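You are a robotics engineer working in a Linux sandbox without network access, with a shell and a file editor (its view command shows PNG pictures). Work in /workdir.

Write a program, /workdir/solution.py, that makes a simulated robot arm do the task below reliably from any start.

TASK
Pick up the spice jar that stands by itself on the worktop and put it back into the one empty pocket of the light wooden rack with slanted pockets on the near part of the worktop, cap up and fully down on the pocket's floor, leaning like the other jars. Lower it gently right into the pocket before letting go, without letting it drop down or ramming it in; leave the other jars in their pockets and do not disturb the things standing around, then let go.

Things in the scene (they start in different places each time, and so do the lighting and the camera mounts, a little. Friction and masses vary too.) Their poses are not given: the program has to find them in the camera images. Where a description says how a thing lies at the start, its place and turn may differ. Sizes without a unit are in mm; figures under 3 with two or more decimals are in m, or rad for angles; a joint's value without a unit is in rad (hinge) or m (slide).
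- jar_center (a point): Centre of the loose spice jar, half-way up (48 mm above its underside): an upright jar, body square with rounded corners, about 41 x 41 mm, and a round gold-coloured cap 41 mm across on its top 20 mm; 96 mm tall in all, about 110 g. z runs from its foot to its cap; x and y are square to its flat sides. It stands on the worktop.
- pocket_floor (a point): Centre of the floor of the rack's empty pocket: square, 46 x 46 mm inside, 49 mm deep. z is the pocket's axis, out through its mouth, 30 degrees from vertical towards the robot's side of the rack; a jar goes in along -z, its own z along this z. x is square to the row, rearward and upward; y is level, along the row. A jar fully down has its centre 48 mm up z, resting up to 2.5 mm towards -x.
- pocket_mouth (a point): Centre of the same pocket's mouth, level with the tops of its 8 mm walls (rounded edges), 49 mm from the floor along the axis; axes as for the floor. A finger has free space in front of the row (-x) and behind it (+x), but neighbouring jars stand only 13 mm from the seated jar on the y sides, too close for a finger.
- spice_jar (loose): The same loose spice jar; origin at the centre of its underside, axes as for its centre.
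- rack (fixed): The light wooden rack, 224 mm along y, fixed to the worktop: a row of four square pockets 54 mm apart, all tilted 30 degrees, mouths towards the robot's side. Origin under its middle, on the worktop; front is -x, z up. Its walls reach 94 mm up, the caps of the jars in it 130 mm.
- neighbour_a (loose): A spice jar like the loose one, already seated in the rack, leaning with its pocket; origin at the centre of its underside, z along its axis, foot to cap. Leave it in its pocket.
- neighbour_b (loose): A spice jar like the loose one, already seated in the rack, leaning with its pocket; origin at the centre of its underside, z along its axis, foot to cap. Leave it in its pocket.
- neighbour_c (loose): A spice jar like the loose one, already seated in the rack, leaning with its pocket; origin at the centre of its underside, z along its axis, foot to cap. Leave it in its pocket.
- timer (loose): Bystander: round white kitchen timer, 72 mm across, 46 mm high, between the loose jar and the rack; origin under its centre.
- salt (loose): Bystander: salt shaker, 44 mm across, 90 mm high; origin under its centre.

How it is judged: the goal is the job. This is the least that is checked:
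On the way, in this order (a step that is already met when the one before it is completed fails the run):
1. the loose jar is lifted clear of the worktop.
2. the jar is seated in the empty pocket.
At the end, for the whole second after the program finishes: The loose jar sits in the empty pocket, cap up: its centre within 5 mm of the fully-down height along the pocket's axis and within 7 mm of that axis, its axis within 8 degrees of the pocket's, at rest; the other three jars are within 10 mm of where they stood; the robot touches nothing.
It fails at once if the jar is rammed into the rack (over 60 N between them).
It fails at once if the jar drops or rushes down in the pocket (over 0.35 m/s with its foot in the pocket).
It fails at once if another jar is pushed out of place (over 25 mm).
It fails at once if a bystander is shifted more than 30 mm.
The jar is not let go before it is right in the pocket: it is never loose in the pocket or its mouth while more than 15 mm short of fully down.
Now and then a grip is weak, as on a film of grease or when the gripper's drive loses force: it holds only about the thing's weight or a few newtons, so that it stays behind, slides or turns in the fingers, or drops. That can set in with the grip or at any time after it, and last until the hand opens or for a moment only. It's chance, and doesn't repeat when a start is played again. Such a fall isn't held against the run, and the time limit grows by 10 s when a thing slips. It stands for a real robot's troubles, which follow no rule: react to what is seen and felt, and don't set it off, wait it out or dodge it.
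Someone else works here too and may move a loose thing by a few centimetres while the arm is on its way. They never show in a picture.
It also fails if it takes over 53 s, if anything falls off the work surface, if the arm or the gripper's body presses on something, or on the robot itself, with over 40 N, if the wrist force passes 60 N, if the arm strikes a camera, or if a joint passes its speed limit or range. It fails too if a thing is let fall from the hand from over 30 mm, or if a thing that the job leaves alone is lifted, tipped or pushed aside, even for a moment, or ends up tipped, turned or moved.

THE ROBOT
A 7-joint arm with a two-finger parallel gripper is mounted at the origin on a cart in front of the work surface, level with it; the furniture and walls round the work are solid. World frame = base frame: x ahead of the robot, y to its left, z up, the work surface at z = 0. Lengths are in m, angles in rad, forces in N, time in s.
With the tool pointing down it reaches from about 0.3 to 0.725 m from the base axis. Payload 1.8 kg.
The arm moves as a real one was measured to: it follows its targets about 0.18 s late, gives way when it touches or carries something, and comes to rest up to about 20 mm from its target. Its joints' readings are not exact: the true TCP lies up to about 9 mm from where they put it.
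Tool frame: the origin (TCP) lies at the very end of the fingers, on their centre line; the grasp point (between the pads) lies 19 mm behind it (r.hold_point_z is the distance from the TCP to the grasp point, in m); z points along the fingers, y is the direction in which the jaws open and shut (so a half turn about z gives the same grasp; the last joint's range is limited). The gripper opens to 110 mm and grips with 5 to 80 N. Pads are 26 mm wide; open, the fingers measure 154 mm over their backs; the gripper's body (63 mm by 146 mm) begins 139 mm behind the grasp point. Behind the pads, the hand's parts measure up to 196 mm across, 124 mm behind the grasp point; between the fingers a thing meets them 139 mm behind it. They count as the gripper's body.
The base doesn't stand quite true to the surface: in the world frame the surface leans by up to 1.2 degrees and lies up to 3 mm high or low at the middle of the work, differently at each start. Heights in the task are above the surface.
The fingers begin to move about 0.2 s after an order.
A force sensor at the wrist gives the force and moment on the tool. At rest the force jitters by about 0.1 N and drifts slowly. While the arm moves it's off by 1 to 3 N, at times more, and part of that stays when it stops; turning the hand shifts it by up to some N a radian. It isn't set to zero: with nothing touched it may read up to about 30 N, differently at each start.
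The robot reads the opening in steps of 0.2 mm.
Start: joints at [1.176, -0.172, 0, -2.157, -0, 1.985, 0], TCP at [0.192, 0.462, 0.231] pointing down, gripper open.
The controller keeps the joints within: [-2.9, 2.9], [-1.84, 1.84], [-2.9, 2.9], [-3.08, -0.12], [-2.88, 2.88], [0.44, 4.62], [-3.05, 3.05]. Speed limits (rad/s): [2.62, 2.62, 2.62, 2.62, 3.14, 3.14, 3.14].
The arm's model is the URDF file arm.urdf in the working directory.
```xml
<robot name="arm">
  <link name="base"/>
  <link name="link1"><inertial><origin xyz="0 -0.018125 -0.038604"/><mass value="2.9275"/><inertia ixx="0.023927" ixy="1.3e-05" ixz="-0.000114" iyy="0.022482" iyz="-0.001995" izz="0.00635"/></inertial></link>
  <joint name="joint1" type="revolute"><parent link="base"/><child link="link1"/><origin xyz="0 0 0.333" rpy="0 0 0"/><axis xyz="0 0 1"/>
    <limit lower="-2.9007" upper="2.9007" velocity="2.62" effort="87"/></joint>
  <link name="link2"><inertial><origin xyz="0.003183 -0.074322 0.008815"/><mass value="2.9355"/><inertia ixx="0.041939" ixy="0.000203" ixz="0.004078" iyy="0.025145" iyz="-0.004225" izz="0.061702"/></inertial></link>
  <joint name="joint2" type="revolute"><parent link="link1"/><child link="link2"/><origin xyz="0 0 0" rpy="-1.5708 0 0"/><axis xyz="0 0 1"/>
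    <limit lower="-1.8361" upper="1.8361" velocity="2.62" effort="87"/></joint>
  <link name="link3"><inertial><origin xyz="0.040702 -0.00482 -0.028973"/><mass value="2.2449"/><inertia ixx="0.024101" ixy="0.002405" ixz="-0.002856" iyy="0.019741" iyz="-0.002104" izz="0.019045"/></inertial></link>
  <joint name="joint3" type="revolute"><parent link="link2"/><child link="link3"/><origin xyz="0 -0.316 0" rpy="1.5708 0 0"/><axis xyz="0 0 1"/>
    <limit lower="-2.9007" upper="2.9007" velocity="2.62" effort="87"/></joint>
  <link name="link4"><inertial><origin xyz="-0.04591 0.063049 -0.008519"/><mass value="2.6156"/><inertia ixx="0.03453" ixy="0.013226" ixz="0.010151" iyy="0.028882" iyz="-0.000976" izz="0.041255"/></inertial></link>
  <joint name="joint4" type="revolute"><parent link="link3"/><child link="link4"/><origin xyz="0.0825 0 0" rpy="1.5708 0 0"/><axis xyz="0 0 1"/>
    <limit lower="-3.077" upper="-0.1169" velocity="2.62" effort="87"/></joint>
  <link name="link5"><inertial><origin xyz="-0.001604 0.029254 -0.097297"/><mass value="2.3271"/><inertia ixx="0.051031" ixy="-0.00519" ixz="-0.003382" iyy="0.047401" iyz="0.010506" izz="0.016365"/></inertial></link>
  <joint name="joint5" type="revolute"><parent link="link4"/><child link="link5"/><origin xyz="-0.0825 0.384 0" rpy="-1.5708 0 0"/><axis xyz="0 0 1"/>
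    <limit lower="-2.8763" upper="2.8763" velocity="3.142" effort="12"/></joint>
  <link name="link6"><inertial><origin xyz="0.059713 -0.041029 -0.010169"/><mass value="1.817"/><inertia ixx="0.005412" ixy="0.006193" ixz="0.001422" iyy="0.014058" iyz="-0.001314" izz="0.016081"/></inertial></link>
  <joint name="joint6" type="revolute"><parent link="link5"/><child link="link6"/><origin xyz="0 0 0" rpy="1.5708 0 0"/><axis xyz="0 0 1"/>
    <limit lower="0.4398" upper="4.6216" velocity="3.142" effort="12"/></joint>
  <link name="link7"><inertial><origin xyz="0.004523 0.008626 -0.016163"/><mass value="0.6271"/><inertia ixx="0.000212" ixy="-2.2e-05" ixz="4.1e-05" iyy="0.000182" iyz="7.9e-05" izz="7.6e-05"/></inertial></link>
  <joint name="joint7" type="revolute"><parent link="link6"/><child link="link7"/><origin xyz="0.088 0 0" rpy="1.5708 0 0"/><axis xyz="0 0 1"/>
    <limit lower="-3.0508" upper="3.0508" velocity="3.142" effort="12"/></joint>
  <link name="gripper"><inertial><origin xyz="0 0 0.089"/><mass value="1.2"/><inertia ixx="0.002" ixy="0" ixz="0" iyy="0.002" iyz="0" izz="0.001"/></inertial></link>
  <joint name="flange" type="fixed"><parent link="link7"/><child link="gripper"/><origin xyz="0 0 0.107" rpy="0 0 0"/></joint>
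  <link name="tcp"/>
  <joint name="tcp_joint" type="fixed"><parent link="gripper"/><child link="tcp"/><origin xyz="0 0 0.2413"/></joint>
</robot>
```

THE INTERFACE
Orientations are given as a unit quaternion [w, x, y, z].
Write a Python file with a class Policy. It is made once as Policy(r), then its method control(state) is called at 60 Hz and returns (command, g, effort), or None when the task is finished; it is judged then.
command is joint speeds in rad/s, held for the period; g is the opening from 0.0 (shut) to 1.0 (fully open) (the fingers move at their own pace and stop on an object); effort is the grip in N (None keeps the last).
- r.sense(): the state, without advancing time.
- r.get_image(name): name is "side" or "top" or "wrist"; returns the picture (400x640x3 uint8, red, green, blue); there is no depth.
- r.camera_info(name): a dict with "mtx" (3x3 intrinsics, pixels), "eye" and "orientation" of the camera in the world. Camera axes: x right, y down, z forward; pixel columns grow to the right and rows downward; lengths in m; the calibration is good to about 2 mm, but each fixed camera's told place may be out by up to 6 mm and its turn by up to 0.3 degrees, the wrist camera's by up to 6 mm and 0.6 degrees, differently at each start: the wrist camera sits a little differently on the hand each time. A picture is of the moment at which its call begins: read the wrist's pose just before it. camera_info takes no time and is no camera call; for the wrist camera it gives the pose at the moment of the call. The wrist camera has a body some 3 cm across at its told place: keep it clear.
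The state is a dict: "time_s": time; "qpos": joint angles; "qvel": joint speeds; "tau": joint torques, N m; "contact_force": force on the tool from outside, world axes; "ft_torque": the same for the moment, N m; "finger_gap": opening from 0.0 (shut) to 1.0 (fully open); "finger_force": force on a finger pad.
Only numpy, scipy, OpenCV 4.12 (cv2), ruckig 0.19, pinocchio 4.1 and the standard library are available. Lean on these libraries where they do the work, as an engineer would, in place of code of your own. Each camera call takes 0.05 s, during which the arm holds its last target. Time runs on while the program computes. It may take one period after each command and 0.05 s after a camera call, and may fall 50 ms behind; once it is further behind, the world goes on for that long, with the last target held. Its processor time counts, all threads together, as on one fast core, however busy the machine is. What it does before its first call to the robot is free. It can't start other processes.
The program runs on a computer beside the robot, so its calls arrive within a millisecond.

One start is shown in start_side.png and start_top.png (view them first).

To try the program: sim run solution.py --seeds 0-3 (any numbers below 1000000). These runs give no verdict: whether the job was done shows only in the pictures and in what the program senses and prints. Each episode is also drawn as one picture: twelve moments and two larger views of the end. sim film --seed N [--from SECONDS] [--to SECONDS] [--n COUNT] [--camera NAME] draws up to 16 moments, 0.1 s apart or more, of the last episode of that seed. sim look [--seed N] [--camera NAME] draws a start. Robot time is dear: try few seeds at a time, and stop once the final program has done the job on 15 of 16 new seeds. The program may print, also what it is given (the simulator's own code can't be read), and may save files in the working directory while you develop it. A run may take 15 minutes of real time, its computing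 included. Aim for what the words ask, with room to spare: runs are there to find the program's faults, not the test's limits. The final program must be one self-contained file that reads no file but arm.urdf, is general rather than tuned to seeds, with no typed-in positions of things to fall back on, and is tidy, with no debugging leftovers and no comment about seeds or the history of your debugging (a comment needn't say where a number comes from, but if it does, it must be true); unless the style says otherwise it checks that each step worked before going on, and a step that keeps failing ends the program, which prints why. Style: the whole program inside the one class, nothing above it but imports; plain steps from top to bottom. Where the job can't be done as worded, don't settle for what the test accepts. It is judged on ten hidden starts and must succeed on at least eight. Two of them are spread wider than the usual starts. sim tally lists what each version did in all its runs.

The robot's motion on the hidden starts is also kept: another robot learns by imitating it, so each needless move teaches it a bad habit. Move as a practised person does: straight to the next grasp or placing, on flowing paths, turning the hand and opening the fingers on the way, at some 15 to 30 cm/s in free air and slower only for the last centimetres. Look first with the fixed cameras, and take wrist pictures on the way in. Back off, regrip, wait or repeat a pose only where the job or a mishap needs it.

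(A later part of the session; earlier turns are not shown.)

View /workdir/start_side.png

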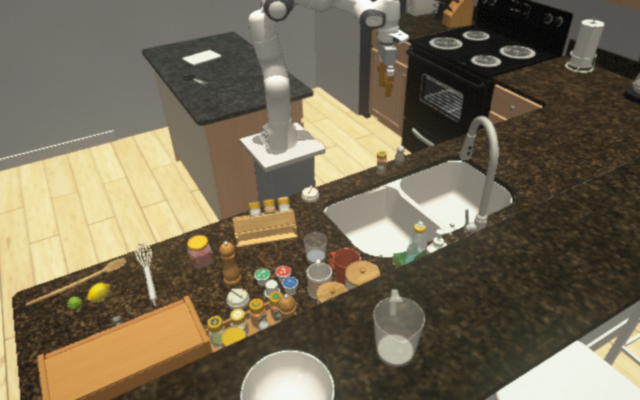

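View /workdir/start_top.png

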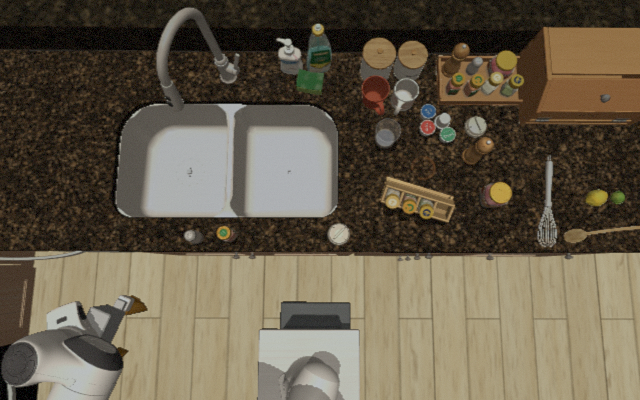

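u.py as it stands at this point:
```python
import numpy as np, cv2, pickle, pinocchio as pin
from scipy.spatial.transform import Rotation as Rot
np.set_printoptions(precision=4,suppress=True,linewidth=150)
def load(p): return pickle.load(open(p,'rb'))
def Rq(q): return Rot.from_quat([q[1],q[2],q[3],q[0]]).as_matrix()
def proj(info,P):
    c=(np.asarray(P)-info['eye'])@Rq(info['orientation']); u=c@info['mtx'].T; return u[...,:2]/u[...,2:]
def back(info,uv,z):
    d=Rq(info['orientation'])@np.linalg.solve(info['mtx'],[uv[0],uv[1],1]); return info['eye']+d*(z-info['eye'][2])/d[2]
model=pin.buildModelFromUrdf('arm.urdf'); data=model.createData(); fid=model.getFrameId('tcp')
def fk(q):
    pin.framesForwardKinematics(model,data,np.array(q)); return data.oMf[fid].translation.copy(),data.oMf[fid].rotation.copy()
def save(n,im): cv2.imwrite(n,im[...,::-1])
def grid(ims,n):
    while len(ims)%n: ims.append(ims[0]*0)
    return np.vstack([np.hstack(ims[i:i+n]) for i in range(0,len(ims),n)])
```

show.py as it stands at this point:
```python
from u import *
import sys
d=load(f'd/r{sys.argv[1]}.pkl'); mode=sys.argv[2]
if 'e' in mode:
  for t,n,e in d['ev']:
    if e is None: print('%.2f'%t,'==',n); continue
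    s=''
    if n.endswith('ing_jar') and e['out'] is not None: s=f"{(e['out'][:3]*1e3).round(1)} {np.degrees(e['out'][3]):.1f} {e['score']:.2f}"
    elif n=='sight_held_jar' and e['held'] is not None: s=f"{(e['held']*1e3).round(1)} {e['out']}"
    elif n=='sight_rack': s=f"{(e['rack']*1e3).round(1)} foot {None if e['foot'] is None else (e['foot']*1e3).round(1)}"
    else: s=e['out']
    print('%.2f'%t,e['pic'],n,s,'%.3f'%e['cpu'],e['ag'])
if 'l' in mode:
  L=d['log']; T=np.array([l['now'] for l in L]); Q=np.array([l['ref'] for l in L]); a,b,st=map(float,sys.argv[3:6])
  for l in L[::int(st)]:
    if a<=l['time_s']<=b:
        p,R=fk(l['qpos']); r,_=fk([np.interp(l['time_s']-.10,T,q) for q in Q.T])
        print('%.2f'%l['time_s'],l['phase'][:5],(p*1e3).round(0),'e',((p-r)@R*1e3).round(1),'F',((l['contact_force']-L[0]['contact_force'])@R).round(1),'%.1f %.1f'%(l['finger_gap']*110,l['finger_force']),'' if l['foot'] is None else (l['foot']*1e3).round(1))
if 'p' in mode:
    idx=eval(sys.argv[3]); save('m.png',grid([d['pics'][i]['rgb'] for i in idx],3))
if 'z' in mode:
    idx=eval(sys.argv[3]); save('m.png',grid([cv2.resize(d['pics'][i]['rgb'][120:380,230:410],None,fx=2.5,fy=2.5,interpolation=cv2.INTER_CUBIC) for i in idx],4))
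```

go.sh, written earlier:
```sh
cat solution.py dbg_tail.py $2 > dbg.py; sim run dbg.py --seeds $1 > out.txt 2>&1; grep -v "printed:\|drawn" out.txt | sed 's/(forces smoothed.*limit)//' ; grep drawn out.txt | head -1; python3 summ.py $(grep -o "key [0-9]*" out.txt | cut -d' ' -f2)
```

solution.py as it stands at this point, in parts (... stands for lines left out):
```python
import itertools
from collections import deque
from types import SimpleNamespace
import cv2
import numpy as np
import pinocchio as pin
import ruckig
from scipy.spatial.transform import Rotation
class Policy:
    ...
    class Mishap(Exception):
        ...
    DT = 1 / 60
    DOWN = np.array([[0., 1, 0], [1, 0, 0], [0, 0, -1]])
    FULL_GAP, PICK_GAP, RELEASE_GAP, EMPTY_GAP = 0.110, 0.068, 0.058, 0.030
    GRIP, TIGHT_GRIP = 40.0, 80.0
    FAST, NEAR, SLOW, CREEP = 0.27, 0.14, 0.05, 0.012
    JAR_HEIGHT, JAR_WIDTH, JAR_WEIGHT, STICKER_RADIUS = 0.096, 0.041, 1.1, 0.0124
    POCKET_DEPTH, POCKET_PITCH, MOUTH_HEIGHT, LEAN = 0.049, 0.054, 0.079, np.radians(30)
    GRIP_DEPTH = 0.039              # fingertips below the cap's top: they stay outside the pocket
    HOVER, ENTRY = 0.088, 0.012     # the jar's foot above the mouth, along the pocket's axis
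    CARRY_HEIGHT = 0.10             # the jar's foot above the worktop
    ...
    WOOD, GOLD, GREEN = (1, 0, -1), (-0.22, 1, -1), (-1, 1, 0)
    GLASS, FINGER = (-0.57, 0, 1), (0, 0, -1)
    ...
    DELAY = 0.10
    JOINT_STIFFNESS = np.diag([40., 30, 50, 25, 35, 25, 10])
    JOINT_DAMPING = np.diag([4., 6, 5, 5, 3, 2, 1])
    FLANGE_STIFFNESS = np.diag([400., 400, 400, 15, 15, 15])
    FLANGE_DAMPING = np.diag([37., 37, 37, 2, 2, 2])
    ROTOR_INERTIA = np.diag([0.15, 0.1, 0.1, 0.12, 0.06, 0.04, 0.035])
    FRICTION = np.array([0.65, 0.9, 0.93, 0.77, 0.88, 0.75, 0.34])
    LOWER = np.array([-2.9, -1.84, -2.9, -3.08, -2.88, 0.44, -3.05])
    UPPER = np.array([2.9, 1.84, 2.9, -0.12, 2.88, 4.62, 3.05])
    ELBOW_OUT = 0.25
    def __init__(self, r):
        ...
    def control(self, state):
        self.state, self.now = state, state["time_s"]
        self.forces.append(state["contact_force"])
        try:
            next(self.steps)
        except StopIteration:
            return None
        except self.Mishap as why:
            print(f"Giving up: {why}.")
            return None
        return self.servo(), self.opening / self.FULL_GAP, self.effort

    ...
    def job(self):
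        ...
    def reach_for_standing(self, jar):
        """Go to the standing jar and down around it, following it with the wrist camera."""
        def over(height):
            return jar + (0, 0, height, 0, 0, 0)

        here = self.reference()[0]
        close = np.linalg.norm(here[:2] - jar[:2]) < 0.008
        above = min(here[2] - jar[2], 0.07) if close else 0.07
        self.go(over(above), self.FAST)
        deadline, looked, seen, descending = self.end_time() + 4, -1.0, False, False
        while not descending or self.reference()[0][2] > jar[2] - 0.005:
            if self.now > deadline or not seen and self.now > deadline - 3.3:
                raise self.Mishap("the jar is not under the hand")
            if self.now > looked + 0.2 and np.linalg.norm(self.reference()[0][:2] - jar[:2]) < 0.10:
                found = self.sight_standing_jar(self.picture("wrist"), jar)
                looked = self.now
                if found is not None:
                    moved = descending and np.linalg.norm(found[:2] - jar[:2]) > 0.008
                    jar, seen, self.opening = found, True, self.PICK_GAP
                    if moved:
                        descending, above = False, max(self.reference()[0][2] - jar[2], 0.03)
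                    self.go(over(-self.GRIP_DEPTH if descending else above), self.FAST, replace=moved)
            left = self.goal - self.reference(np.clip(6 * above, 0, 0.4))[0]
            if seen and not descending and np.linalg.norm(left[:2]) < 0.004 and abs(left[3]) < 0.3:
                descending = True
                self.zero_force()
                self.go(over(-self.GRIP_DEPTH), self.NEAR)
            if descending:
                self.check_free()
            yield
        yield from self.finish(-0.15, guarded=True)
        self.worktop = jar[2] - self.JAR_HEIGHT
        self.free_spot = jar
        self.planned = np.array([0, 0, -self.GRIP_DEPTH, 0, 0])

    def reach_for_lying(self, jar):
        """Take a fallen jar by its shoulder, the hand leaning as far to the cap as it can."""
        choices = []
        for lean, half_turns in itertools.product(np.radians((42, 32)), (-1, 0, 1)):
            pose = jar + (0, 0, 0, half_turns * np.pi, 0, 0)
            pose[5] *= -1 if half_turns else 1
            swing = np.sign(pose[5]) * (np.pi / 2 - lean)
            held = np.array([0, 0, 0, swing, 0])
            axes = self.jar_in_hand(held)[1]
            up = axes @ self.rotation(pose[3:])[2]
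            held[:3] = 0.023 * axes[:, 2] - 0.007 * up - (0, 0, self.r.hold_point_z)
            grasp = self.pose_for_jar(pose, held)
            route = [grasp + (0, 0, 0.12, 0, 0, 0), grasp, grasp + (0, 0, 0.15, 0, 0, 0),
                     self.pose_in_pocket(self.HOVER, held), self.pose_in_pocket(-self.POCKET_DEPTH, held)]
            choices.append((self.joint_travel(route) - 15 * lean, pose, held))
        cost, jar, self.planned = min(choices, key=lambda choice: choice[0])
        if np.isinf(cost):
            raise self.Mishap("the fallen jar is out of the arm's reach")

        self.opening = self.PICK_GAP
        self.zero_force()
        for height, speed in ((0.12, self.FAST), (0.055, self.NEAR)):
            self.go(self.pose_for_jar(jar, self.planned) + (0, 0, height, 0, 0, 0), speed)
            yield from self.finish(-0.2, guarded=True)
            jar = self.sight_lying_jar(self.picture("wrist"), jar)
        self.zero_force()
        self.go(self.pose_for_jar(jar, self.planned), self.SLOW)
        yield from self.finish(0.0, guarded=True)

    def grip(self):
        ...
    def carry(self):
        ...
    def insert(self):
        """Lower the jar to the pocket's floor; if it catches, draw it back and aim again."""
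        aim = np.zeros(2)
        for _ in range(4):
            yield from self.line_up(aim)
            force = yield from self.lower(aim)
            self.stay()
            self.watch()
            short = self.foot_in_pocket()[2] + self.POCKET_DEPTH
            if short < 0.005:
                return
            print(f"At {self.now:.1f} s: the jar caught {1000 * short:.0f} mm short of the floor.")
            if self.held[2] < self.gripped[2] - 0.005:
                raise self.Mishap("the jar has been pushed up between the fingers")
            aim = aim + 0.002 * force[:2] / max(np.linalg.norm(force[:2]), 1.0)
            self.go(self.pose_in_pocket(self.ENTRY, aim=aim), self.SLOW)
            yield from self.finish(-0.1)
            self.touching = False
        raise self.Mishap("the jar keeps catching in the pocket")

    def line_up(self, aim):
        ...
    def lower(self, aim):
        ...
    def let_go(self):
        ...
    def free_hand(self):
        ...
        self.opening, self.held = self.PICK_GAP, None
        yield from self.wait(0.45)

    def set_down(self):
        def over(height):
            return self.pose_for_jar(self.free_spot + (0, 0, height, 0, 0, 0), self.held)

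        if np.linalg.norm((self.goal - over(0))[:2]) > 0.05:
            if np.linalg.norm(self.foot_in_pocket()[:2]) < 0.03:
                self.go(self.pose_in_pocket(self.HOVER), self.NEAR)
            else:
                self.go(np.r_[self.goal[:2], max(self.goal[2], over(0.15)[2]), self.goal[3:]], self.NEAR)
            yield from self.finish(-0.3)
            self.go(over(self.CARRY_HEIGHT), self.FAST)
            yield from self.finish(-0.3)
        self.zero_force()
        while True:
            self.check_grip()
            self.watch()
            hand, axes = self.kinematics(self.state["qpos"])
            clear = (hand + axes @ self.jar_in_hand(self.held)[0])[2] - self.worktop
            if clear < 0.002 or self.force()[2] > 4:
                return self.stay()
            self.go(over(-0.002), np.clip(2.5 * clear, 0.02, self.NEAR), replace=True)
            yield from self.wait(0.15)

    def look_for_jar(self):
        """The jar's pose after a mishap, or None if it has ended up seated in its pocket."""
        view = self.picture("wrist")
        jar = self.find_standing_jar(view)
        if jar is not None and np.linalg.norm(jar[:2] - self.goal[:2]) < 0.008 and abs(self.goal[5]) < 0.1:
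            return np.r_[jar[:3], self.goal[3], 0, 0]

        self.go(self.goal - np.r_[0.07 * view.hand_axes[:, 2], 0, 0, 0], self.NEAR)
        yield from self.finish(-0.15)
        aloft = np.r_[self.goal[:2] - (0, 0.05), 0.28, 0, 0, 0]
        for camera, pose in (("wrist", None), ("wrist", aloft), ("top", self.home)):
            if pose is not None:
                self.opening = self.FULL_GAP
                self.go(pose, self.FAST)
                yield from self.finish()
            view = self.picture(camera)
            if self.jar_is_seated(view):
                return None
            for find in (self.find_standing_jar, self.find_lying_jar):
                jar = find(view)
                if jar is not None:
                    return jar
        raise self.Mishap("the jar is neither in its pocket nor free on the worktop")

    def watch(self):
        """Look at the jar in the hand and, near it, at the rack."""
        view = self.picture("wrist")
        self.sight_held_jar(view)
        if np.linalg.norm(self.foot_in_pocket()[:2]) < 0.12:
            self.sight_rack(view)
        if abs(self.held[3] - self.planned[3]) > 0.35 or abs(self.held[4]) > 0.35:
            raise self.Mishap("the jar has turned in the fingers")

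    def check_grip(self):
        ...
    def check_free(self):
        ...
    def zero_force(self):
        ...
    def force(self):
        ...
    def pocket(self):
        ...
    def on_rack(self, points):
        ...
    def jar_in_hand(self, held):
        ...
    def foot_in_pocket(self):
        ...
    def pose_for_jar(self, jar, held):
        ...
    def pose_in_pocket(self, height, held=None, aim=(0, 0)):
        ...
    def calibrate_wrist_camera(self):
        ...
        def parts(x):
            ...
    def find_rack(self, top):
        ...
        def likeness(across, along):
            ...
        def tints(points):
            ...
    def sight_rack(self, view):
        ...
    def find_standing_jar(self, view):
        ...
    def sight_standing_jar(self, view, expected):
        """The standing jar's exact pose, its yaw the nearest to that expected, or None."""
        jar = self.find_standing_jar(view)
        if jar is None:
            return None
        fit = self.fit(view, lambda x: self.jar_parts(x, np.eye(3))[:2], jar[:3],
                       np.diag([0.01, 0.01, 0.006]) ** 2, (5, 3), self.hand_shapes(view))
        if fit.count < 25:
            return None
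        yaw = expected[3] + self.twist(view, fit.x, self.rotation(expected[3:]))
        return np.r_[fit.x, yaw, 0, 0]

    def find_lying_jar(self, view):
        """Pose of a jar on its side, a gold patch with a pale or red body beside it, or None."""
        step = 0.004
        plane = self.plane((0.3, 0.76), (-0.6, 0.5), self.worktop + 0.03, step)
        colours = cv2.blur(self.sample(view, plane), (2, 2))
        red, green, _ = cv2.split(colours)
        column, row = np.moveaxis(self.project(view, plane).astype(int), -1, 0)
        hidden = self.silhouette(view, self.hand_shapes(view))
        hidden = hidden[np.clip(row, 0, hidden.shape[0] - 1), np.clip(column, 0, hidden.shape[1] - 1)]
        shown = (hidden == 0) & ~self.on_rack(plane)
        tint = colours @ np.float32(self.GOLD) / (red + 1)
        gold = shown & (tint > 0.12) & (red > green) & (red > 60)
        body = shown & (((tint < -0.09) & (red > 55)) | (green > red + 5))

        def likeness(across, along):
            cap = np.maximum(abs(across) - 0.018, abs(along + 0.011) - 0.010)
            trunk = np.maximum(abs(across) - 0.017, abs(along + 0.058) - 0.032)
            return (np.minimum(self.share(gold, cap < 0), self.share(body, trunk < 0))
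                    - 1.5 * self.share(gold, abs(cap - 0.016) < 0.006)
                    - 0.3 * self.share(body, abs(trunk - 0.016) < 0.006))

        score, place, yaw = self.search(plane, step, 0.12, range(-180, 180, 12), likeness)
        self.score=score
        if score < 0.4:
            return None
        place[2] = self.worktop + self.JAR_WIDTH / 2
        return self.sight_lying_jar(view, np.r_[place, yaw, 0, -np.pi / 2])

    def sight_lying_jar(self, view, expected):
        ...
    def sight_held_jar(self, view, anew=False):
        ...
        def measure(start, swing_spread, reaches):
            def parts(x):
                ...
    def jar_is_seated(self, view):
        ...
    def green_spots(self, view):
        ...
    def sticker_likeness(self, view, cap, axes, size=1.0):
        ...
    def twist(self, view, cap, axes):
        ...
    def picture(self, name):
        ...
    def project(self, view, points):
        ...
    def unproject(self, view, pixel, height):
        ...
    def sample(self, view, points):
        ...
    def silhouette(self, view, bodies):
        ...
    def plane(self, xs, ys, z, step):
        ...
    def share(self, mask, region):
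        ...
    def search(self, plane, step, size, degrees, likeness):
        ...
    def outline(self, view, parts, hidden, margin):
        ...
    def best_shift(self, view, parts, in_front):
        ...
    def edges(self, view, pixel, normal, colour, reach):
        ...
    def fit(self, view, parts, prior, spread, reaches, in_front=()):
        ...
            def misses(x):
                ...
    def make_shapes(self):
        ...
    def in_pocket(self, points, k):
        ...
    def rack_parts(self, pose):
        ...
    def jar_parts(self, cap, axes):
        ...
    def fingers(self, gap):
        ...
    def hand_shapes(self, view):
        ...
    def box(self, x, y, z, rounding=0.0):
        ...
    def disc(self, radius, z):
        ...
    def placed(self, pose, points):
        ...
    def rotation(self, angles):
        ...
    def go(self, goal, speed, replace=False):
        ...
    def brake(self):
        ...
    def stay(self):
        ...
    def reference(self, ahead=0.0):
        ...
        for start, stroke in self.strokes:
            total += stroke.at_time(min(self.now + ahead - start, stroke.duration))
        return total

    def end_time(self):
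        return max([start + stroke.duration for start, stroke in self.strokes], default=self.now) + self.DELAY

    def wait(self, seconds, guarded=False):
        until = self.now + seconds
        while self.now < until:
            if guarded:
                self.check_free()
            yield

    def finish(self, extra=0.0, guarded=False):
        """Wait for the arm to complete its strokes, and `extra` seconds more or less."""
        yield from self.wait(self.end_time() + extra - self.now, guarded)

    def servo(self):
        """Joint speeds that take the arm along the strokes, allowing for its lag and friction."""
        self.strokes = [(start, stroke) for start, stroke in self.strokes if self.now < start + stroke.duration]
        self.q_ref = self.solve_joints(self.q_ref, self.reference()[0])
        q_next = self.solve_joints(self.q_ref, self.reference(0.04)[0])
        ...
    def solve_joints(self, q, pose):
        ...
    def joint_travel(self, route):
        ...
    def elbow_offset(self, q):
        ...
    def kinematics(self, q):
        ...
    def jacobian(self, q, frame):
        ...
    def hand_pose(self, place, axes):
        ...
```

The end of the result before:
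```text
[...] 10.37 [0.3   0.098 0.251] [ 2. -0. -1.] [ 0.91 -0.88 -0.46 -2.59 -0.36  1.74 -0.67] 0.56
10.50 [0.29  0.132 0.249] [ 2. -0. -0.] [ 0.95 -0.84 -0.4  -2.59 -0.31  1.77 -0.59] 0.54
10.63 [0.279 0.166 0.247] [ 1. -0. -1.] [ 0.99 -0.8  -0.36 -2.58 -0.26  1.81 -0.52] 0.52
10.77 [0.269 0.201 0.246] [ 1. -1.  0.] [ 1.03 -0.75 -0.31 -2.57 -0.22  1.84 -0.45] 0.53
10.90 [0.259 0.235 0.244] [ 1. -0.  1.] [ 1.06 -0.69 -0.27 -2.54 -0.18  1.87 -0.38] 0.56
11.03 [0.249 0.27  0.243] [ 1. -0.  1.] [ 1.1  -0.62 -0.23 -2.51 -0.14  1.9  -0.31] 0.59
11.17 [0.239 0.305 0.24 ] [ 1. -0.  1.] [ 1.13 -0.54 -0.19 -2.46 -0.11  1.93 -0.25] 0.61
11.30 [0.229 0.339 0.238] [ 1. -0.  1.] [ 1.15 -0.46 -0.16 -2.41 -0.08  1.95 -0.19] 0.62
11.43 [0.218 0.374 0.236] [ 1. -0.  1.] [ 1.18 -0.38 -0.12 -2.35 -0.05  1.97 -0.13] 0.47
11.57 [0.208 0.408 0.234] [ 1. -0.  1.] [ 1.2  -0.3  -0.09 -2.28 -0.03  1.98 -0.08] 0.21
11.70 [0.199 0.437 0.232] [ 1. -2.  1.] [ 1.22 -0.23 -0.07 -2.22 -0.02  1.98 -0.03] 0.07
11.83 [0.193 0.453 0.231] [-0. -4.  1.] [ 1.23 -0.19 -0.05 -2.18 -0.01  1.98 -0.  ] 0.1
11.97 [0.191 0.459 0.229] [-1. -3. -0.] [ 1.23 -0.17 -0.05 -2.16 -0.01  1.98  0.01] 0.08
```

```bash
cd /workdir; python3 - <<'E'
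s=open('solution.py').read()
def rep(a,b,n=1):
    global s
    assert s.count(a)>=1,a
    s=s.replace(a,b)
rep('''        self.state, self.now = state, state["time_s"]
        self.forces.append''','''        stood_still = max(state["time_s"] - self.now - self.DT, 0.0)   # during a long computation
        self.strokes = [(start + stood_still, stroke) for start, stroke in self.strokes]
        self.state, self.now = state, state["time_s"]
        self.forces.append''')
rep("guarded=True","self.check_free")
rep('''    def wait(self, seconds, guarded=False):
        until = self.now + seconds
        while self.now < until:
            if guarded:
                self.check_free()
            yield

    def finish(self, extra=0.0, guarded=False):
        """Wait for the arm to complete its strokes, and `extra` seconds more or less."""
        yield from self.wait(self.end_time() + extra - self.now, guarded)
''','''    def wait(self, seconds, check=None):
        until = self.now + seconds
        while self.now < until:
            if check:
                check()
            yield

    def finish(self, extra=0.0, check=None):
        """Wait for the arm to complete its strokes, and `extra` seconds more or less."""
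        yield from self.wait(self.end_time() + extra - self.now, check)
''')
rep('''            yield from self.finish(-0.3)
            self.go(over(self.CARRY_HEIGHT), self.FAST)
            yield from self.finish(-0.3)
''','''            yield from self.finish(-0.3, self.check_grip)
            self.go(over(self.CARRY_HEIGHT + 0.03), self.FAST)
            yield from self.finish(-0.3, self.check_grip)
''')
rep('''        if np.linalg.norm((self.goal - over(0))[:2]) > 0.05:
''','''        if np.linalg.norm((self.goal - over(0))[:2]) > 0.05:
            yield from self.wait(0.4, self.check_grip)
''')
rep("            yield from self.wait(0.15)\n","            yield from self.wait(0.15, self.check_grip)\n")
rep("            yield from self.finish(-0.1)\n","            yield from self.finish(-0.1, self.check_grip)\n")
rep('''        yield from self.finish(-0.15)
        aloft = np.r_[self.goal[:2] - (0, 0.05), 0.28, 0, 0, 0]
''','''        yield from self.finish(-0.1)
        aloft = np.r_[lost_at - (0, 0.06), 0.28, 0, 0, 0]
''')
rep('''        view = self.picture("wrist")
        jar = self.find_standing_jar(view)
        if jar is not None and np.linalg.norm(jar[:2] - self.goal[:2]) < 0.008''','''        view, lost_at = self.picture("wrist"), self.goal[:2]
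        jar = self.find_standing_jar(view)
        if jar is not None and np.linalg.norm(jar[:2] - lost_at) < 0.008''')
rep('''            for find in (self.find_standing_jar, self.find_lying_jar):
                jar = find(view)
                if jar is not None:
                    return jar
''','''            jar = self.find_standing_jar(view)
            if jar is None and pose is not None:
                jar = self.find_lying_jar(view, lost_at)
            if jar is not None:
                return jar
''')
rep("def find_lying_jar(self, view):","def find_lying_jar(self, view, near):")
rep("self.plane((0.3, 0.76), (-0.6, 0.5), self.worktop + 0.03, step)","self.plane(near[0] + np.array([-0.2, 0.25]), near[1] + np.array([-0.3, 0.3]), self.worktop + 0.03, step)")
rep("        if score < 0.4:\n","        if score < 0.5:\n")
open('solution.py','w').write(s)
E
sed -i 's/^COND=.*/COND=lambda p,m,s: p[1]<s.free_spot[1]-.012/' drop.py; bash go.sh 10,11,15,14 drop.py
```

```text
seed 10: ran (10.95 s, 0.35 s of it while the program computed)
  peaks : {'wrist_N': 2.65, 'joint_speed': 0.45}
    forced drop 3.76 [0.465 0.221 0.154]
    At 4.2 s: the jar is no longer well between the fingers.
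    At 4.3 s: the jar has slipped from the fingers.
    Giving up: the jar is neither in its pocket nor free on the worktop.
    key 4420 empty 1 reach_for_standing@0.1 grip@2.9 carry@3.2 free_hand@4.2 set_down@4.2 look_for_jar@4.8
seed 11: ran (10.77 s, 0.28 s of it while the program computed)
  peaks : {'wrist_N': 2.76, 'joint_speed': 0.3}
    forced drop 3.7 [0.476 0.196 0.144]
    At 4.2 s: the jar is no longer well between the fingers.
    At 4.3 s: the jar has slipped from the fingers.
    Giving up: the jar is neither in its pocket nor free on the worktop.
    key 10312 empty 2 reach_for_standing@0.1 grip@2.8 carry@3.2 free_hand@4.2 set_down@4.2 look_for_jar@4.7
seed 15: ran (10.8 s, 0.33 s of it while the program computed)
  peaks : {'wrist_N': 2.69, 'joint_speed': 0.33}
    forced drop 3.71 [0.442 0.17  0.15 ]
    At 4.2 s: the jar is no longer well between the fingers.
    At 4.3 s: the jar has slipped from the fingers.
    Giving up: the jar is neither in its pocket nor free on the worktop.
    key 3034 empty 1 reach_for_standing@0.1 grip@2.8 carry@3.2 free_hand@4.2 set_down@4.2 look_for_jar@4.7
seed 14: ran (11.08 s, 0.35 s of it while the program computed)
  peaks : {'wrist_N': 3.03, 'joint_speed': 0.34}
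    forced drop 3.69 [0.441 0.079 0.148]
    At 4.1 s: the jar is no longer well between the fingers.
    At 4.3 s: the jar has slipped from the fingers.
    Giving up: the jar is neither in its pocket nor free on the worktop.
    key 8518 empty 1 reach_for_standing@0.1 grip@2.8 carry@3.2 free_hand@4.1 set_down@4.1 look_for_jar@4.7
4 run
seed 10 drawn, picture: /workdir/pics/film_40_10.png
4420 T9.5 jar [ 5. -6.  7.] held [  0.5  -0.1 -38.5   9.5] [  0.3  -0.1 -37.8   9.6] entry [0. 0.] end [0. 0. 0.] err {'rea': 4.4, 'gri': 0.9, 'car': 2.7, 'set': 3.5, 'loo': 3.9} gap 38.6 ff 0
10312 T9.3 jar [17.  1. -3.] held [  0.3  -0.5 -37.4  -0.7] [  0.3  -0.5 -37.2  -0.7] entry [0. 0.] end [0. 0. 0.] err {'rea': 4.4, 'gri': 0.5, 'car': 2.9, 'set': 4.3, 'loo': 5.0} gap 38.6 ff 0
3034 T9.4 jar [ 8. -6.  2.] held [  1.6  -0.3 -39.7  12.8] [  1.5  -0.3 -39.3  12.8] entry [0. 0.] end [0. 0. 0.] err {'rea': 4.7, 'gri': 0.5, 'car': 2.4, 'set': 3.6, 'loo': 4.5} gap 38.8 ff 0
8518 T9.7 jar [10. -9.  0.] held [  0.2  -0.2 -37.3   0. ] [  0.   -0.1 -36.8   0. ] entry [0. 0.] end [0. 0. 0.] err {'rea': 4.4, 'gri': 2.0, 'car': 2.8, 'set': 4.4, 'loo': 5.8} gap 38.8 ff 0
```

```bash
cd /workdir; cat > ly.py <<'E'
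from u import *
import sys
o=[]
for f in sys.argv[1:]:
    d=load(f'd/r{f}.pkl'); ids=[e['pic'] for t,n,e in d['ev'] if n=='find_lying_jar'][:2]
    print(f,[(round(t,1),e['pic'],round(float(e['score']),2),e['out']) for t,n,e in d['ev'] if n=='find_lying_jar'])
    o+=[d['pics'][i]['rgb'] for i in [ids[0]-1,ids[0],ids[-1]]]
save('m.png',grid(o,3))
E
python3 ly.py 4420 10312 3034 8518
```

View /workdir/m.png

```text
4420 [(6.9, 13, 0.0, None), (9.5, 14, 0.0, None)]
10312 [(6.6, 12, 0.0, None), (9.3, 13, 0.0, None)]
3034 [(6.6, 12, 0.35, None), (9.4, 13, 0.27, None)]
8518 [(6.6, 11, 0.07, None), (9.7, 12, 0.21, None)]
```

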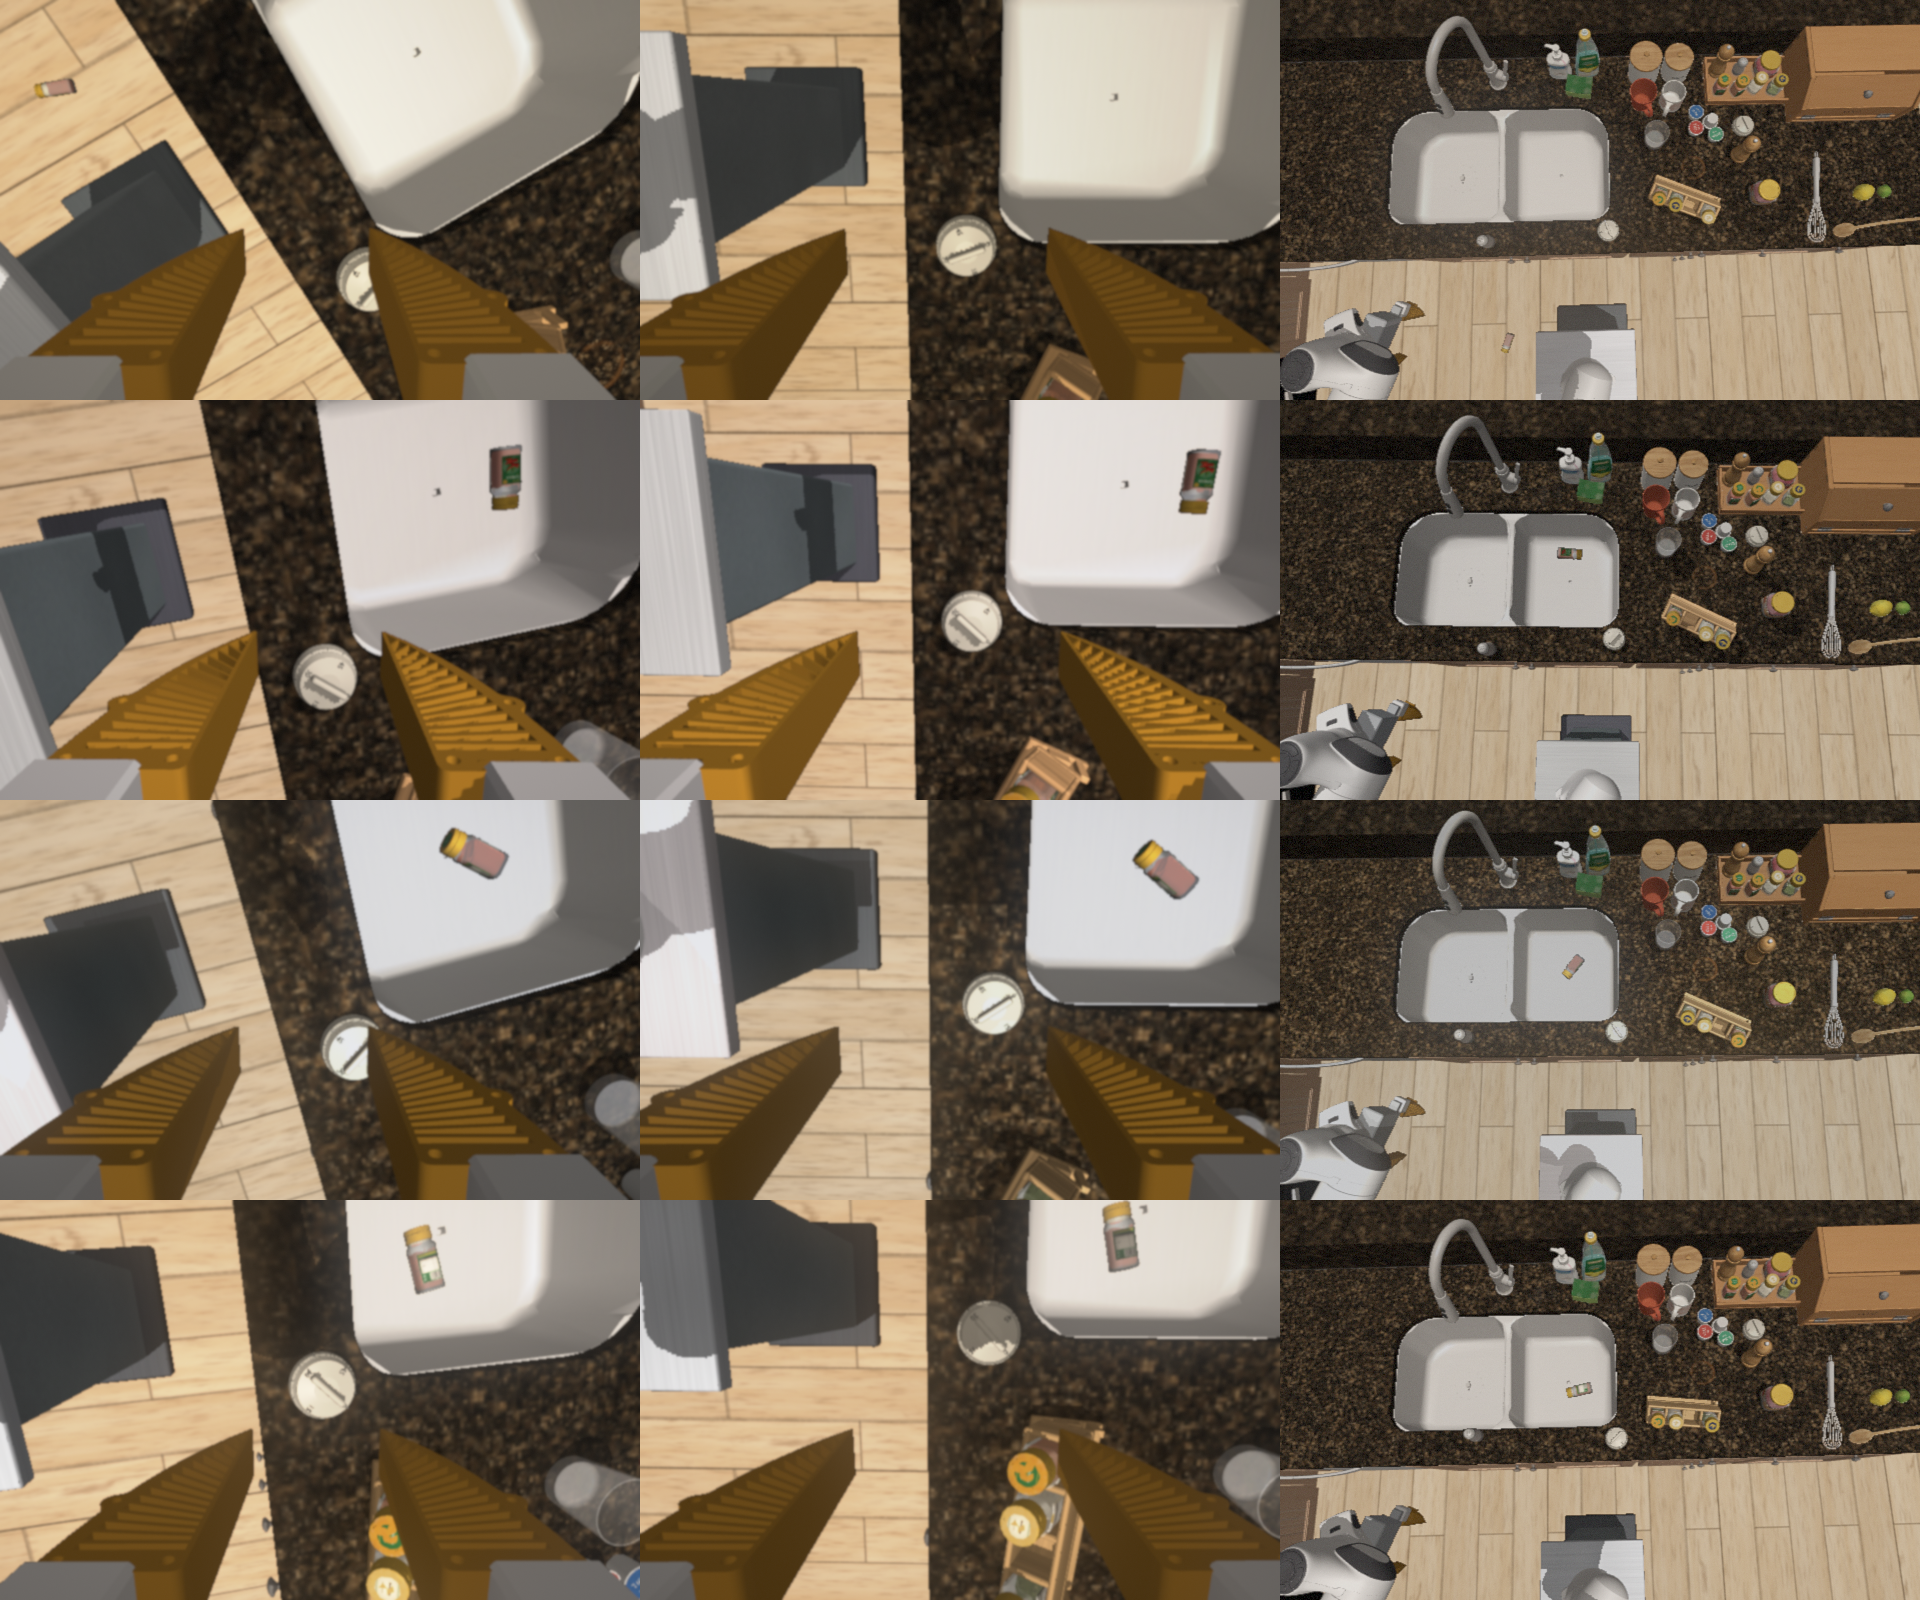

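```bash
cd /workdir; python3 show.py 15492 l 3.4 6.2 4 | cut -c1-110; cat > drop.py <<'E'
_Dbg=Policy
class Policy(_Dbg):
    def control(s,st):
        o=super().control(st)
        if o is None: return o
        if not hasattr(s,'tdrop'):
            if s.phase=='carry' and not hasattr(s,'tc'): s.tc=s.now
            if s.phase=='carry' and s.now>s.tc+{'4420':.2,'10312':.3,'3034':.38}.get(s.key,99) or s.phase=='insert' and s.foot_in_pocket()[2]<.002:
                s.tdrop=s.now; print('forced drop',round(s.now,2))
        if hasattr(s,'tdrop') and s.now<s.tdrop+.3: return o[0],.45,o[2]
        return o
E
bash go.sh 10,11,15,14 drop.py
```

```text
3.45 grip [454. -32.  61.] e [-0.7 -0.3 -0.1] F [ 0.4  1.3 -0.1] 68.0 0.0 
3.52 grip [454. -32.  61.] e [-1.  -0.4  0.2] F [ 0.4  0.5 -0.2] 63.2 0.0 
3.58 grip [454. -32.  61.] e [-1.  -0.4  0.3] F [ 0.6  0.7 -0.3] 42.2 0.0 
3.70 carry [454. -32.  61.] e [-1.  -0.4  0.3] F [ 0.6  0.7 -0.3] 38.6 40.0 [-171.5  103.2   12. ]
3.77 carry [454. -32.  61.] e [-1.  -0.4  0.2] F [0.5 0.6 1.1] 38.4 29.7 [-171.4  103.3   12.1]
3.83 carry [455. -31.  62.] e [-0.2 -0.  -0.3] F [-0.1  0.3  1.2] 40.4 4.1 [-170.6  104.3   12.8]
3.90 carry [456. -30.  65.] e [ 1.   0.2 -1.5] F [-0.6 -0.7  3. ] 40.4 3.1 [-168.6  105.6   15.7]
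4.07 set_d [457. -28.  88.] e [ 3.4  0.8 -2.4] F [ 0.8 -1.3  2.1] 39.9 3.0 [-164.6  104.9   21.4]
4.13 set_d [459. -26.  99.] e [5.5 1.9 0.5] F [-0.6  0.7  1.9] 38.8 3.0 [-158.1  107.5   30.2]
4.20 set_d [458. -27. 110.] e [4.8 1.5 4.6] F [-1.   1.1  1.9] 16.8 0.0 
4.27 set_d [456. -29. 123.] e [2.2 0.1 6.2] F [-0.2 -0.3  3. ] 4.1 0.0 
4.33 set_d [455. -30. 138.] e [ 0.6 -0.1  4.9] F [0.5 0.3 1.5] 1.0 0.0 
4.40 set_d [456. -31. 152.] e [0.2 0.5 2.2] F [-0.2 -0.  -0.7] 0.5 0.0 
4.47 set_d [456. -31. 164.] e [0.2 1.2 0.1] F [ 0.5 -0.3 -0.9] 14.6 0.0 
4.53 set_d [456. -31. 172.] e [ 0.2  1.3 -1.1] F [ 0.8  0.8 -0.8] 39.1 0.0 
4.60 set_d [456. -31. 176.] e [ 0.1  1.  -1.8] F [ 0.2  0.2 -0.8] 60.1 0.0 
4.77 reach [456. -31. 178.] e [ 0.4  0.5 -2.1] F [-0.2  0.6 -0.3] 67.8 0.0 
4.83 reach [455. -31. 177.] e [ 0.2  0.1 -1.6] F [ 0.4  0.3 -0.8] 68.0 0.0 
4.90 reach [455. -31. 176.] e [-0.5 -0.1 -0.9] F [ 0.7  0.2 -1.1] 68.0 0.0 
4.97 reach [456. -32. 172.] e [-1.   0.   0.1] F [ 0.3 -0.8 -1. ] 68.0 0.0 
5.08 reach [457. -33. 159.] e [-1.4 -0.4  1.1] F [ 2.6 -0.   0.1] 68.0 0.0 
5.15 reach [457. -33. 151.] e [-1.6 -0.7  0.6] F [ 1.7 -0.6 -0.2] 68.0 0.0 
5.22 reach [458. -33. 142.] e [-0.9 -0.1  0.1] F [0.6 1.3 0.1] 68.0 0.0 
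5.33 reach [458. -32. 126.] e [-0.2  0.1  0.5] F [-0.4  0.5  0.5] 68.0 0.0 
5.40 reach [458. -32. 117.] e [-0.5 -0.3  0. ] F [-0.3 -0.3  0.1] 68.0 0.0 
5.47 reach [458. -32. 108.] e [-0.1 -0.1 -0.3] F [-0.5 -0.4  0.3] 68.0 0.0 
5.53 reach [458. -31.  98.] e [0.1 0.1 0.1] F [0.4 0.2 1.3] 68.0 0.0 
5.60 reach [458. -31.  88.] e [ 0.2 -0.1  0.6] F [1.  0.8 0.1] 68.0 0.0 
5.67 reach [458. -31.  79.] e [ 0.3 -0.4  0.7] F [-0.2  0.8 -0. ] 68.0 0.0 
5.73 reach [458. -31.  71.] e [ 0.3 -0.6 -0. ] F [0.2 1.2 0. ] 68.0 0.0 
5.80 reach [458. -30.  66.] e [ 0.5 -0.5 -1.1] F [0.5 0.4 0.2] 68.0 0.0 
5.87 grip [458. -30.  64.] e [ 0.5 -0.3 -1.5] F [-0.2  0.2  0.7] 68.0 0.0 
5.93 grip [458. -31.  63.] e [ 0.2  0.  -1.2] F [-0.2  0.2  0.2] 68.0 0.0 
6.00 grip [458. -31.  62.] e [-0.3 -0.  -0.5] F [-0.2  0.3  0.1] 68.0 0.0 
6.07 grip [458. -32.  61.] e [-0.8 -0.2 -0.1] F [0.4 0.4 0.4] 59.0 0.0 
6.13 carry [458. -32.  61.] e [-0.9 -0.2  0. ] F [0.6 0.6 0.4] 38.1 40.7 [-168.8  104.6   10.4]
seed 10: ran (10.44 s, 0.38 s of it while the program computed)
  peaks : {'wrist_N': 2.65, 'joint_speed': 0.42}
    forced drop 3.47
    At 3.9 s: the jar is no longer well between the fingers.
    At 4.0 s: the jar has slipped from the fingers.
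    Giving up: the jar is neither in its pocket nor free on the worktop.
    key 4420 empty 1 reach_for_standing@0.1 grip@2.9 carry@3.2 free_hand@3.9 set_down@3.9 look_for_jar@4.5
seed 11: ran (10.64 s, 0.39 s of it while the program computed)
  peaks : {'wrist_N': 2.76, 'joint_speed': 0.3}
    forced drop 3.55
    At 4.2 s: the jar has slipped from the fingers.
    Giving up: the jar is neither in its pocket nor free on the worktop.
    key 10312 empty 2 reach_for_standing@0.1 grip@2.8 carry@3.2 free_hand@4.2 look_for_jar@4.6
seed 15: ran (22.8 s, 0.17 s of it while the program computed)
  peaks : {'wrist_N': 3.16, 'joint_speed': 0.34}
    forced drop 3.58
    At 4.2 s: the jar has slipped from the fingers.
    At 12.7 s: the jar slides out of the fingers as it is lifted.
    At 12.9 s: the jar has slipped from the fingers.
    The jar is in its pocket.
    key 3034 empty 1 reach_for_standing@0.1 grip@2.8 carry@3.2 free_hand@4.2 look_for_jar@4.6 reach_for_standing@9.2 grip@12.0 carry@12.3 free_hand@12.7 set_down@12.7 look_for_jar@13.3 reach_for_standing@13.4 grip@14.5 carry@14.8 insert@18.3 let_go@20.2
seed 14: ran (9.54 s, 0.07 s of it while the program computed)
  peaks : {'wrist_N': 19.26, 'joint_speed': 0.26}
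    forced drop 6.33
    The jar is in its pocket.
    key 8518 empty 1 reach_for_standing@0.1 grip@2.8 carry@3.2 insert@5.9 let_go@6.9
4 run
seed 10 drawn, picture: /workdir/pics/film_44_10.png
4420 T9.0 jar [ 5. -6.  7.] held [  0.4  -0.1 -38.4   7.9] [  0.4  -0.2 -38.4   7.9] entry [0. 0.] end [0. 0. 0.] err {'rea': 4.4, 'gri': 0.9, 'car': 2.8, 'set': 2.8, 'loo': 4.3} gap 38.6 ff 0
10312 T9.2 jar [17.  1. -3.] held [  0.3  -0.5 -37.4  -0.7] [  1.2  -0.2 -35.1  -0.6] entry [0. 0.] end [0. 0. 0.] err {'rea': 4.4, 'gri': 0.5, 'car': 3.0, 'fre': 4.2, 'loo': 4.1} gap 38.6 ff 0
3034 T21.5 jar [ 8. -8.  2.] held [  1.6  -0.3 -39.7  12.8] [  2.1  -0.3 -39.4   7.1] entry [-0.5  0.6] end [  0.9   0.5 -50. ] err {'rea': 4.7, 'gri': 0.7, 'car': 3.1, 'fre': 4.0, 'loo': 4.3, 'set': 3.4, 'ins': 1.7, 'let': 1.9} gap 38.1 ff 0
8518 T8.2 jar [10. -9.  0.] held [  0.2  -0.2 -37.2   0.2] [  2.4  -0.3 -11.1  27.6] entry [-0.6  0.3] end [ -2.5   2.6 -52.1] err {'rea': 4.4, 'gri': 2.0, 'car': 3.4, 'ins': 2.2, 'let': 4.1} gap 38.8 ff 0
```

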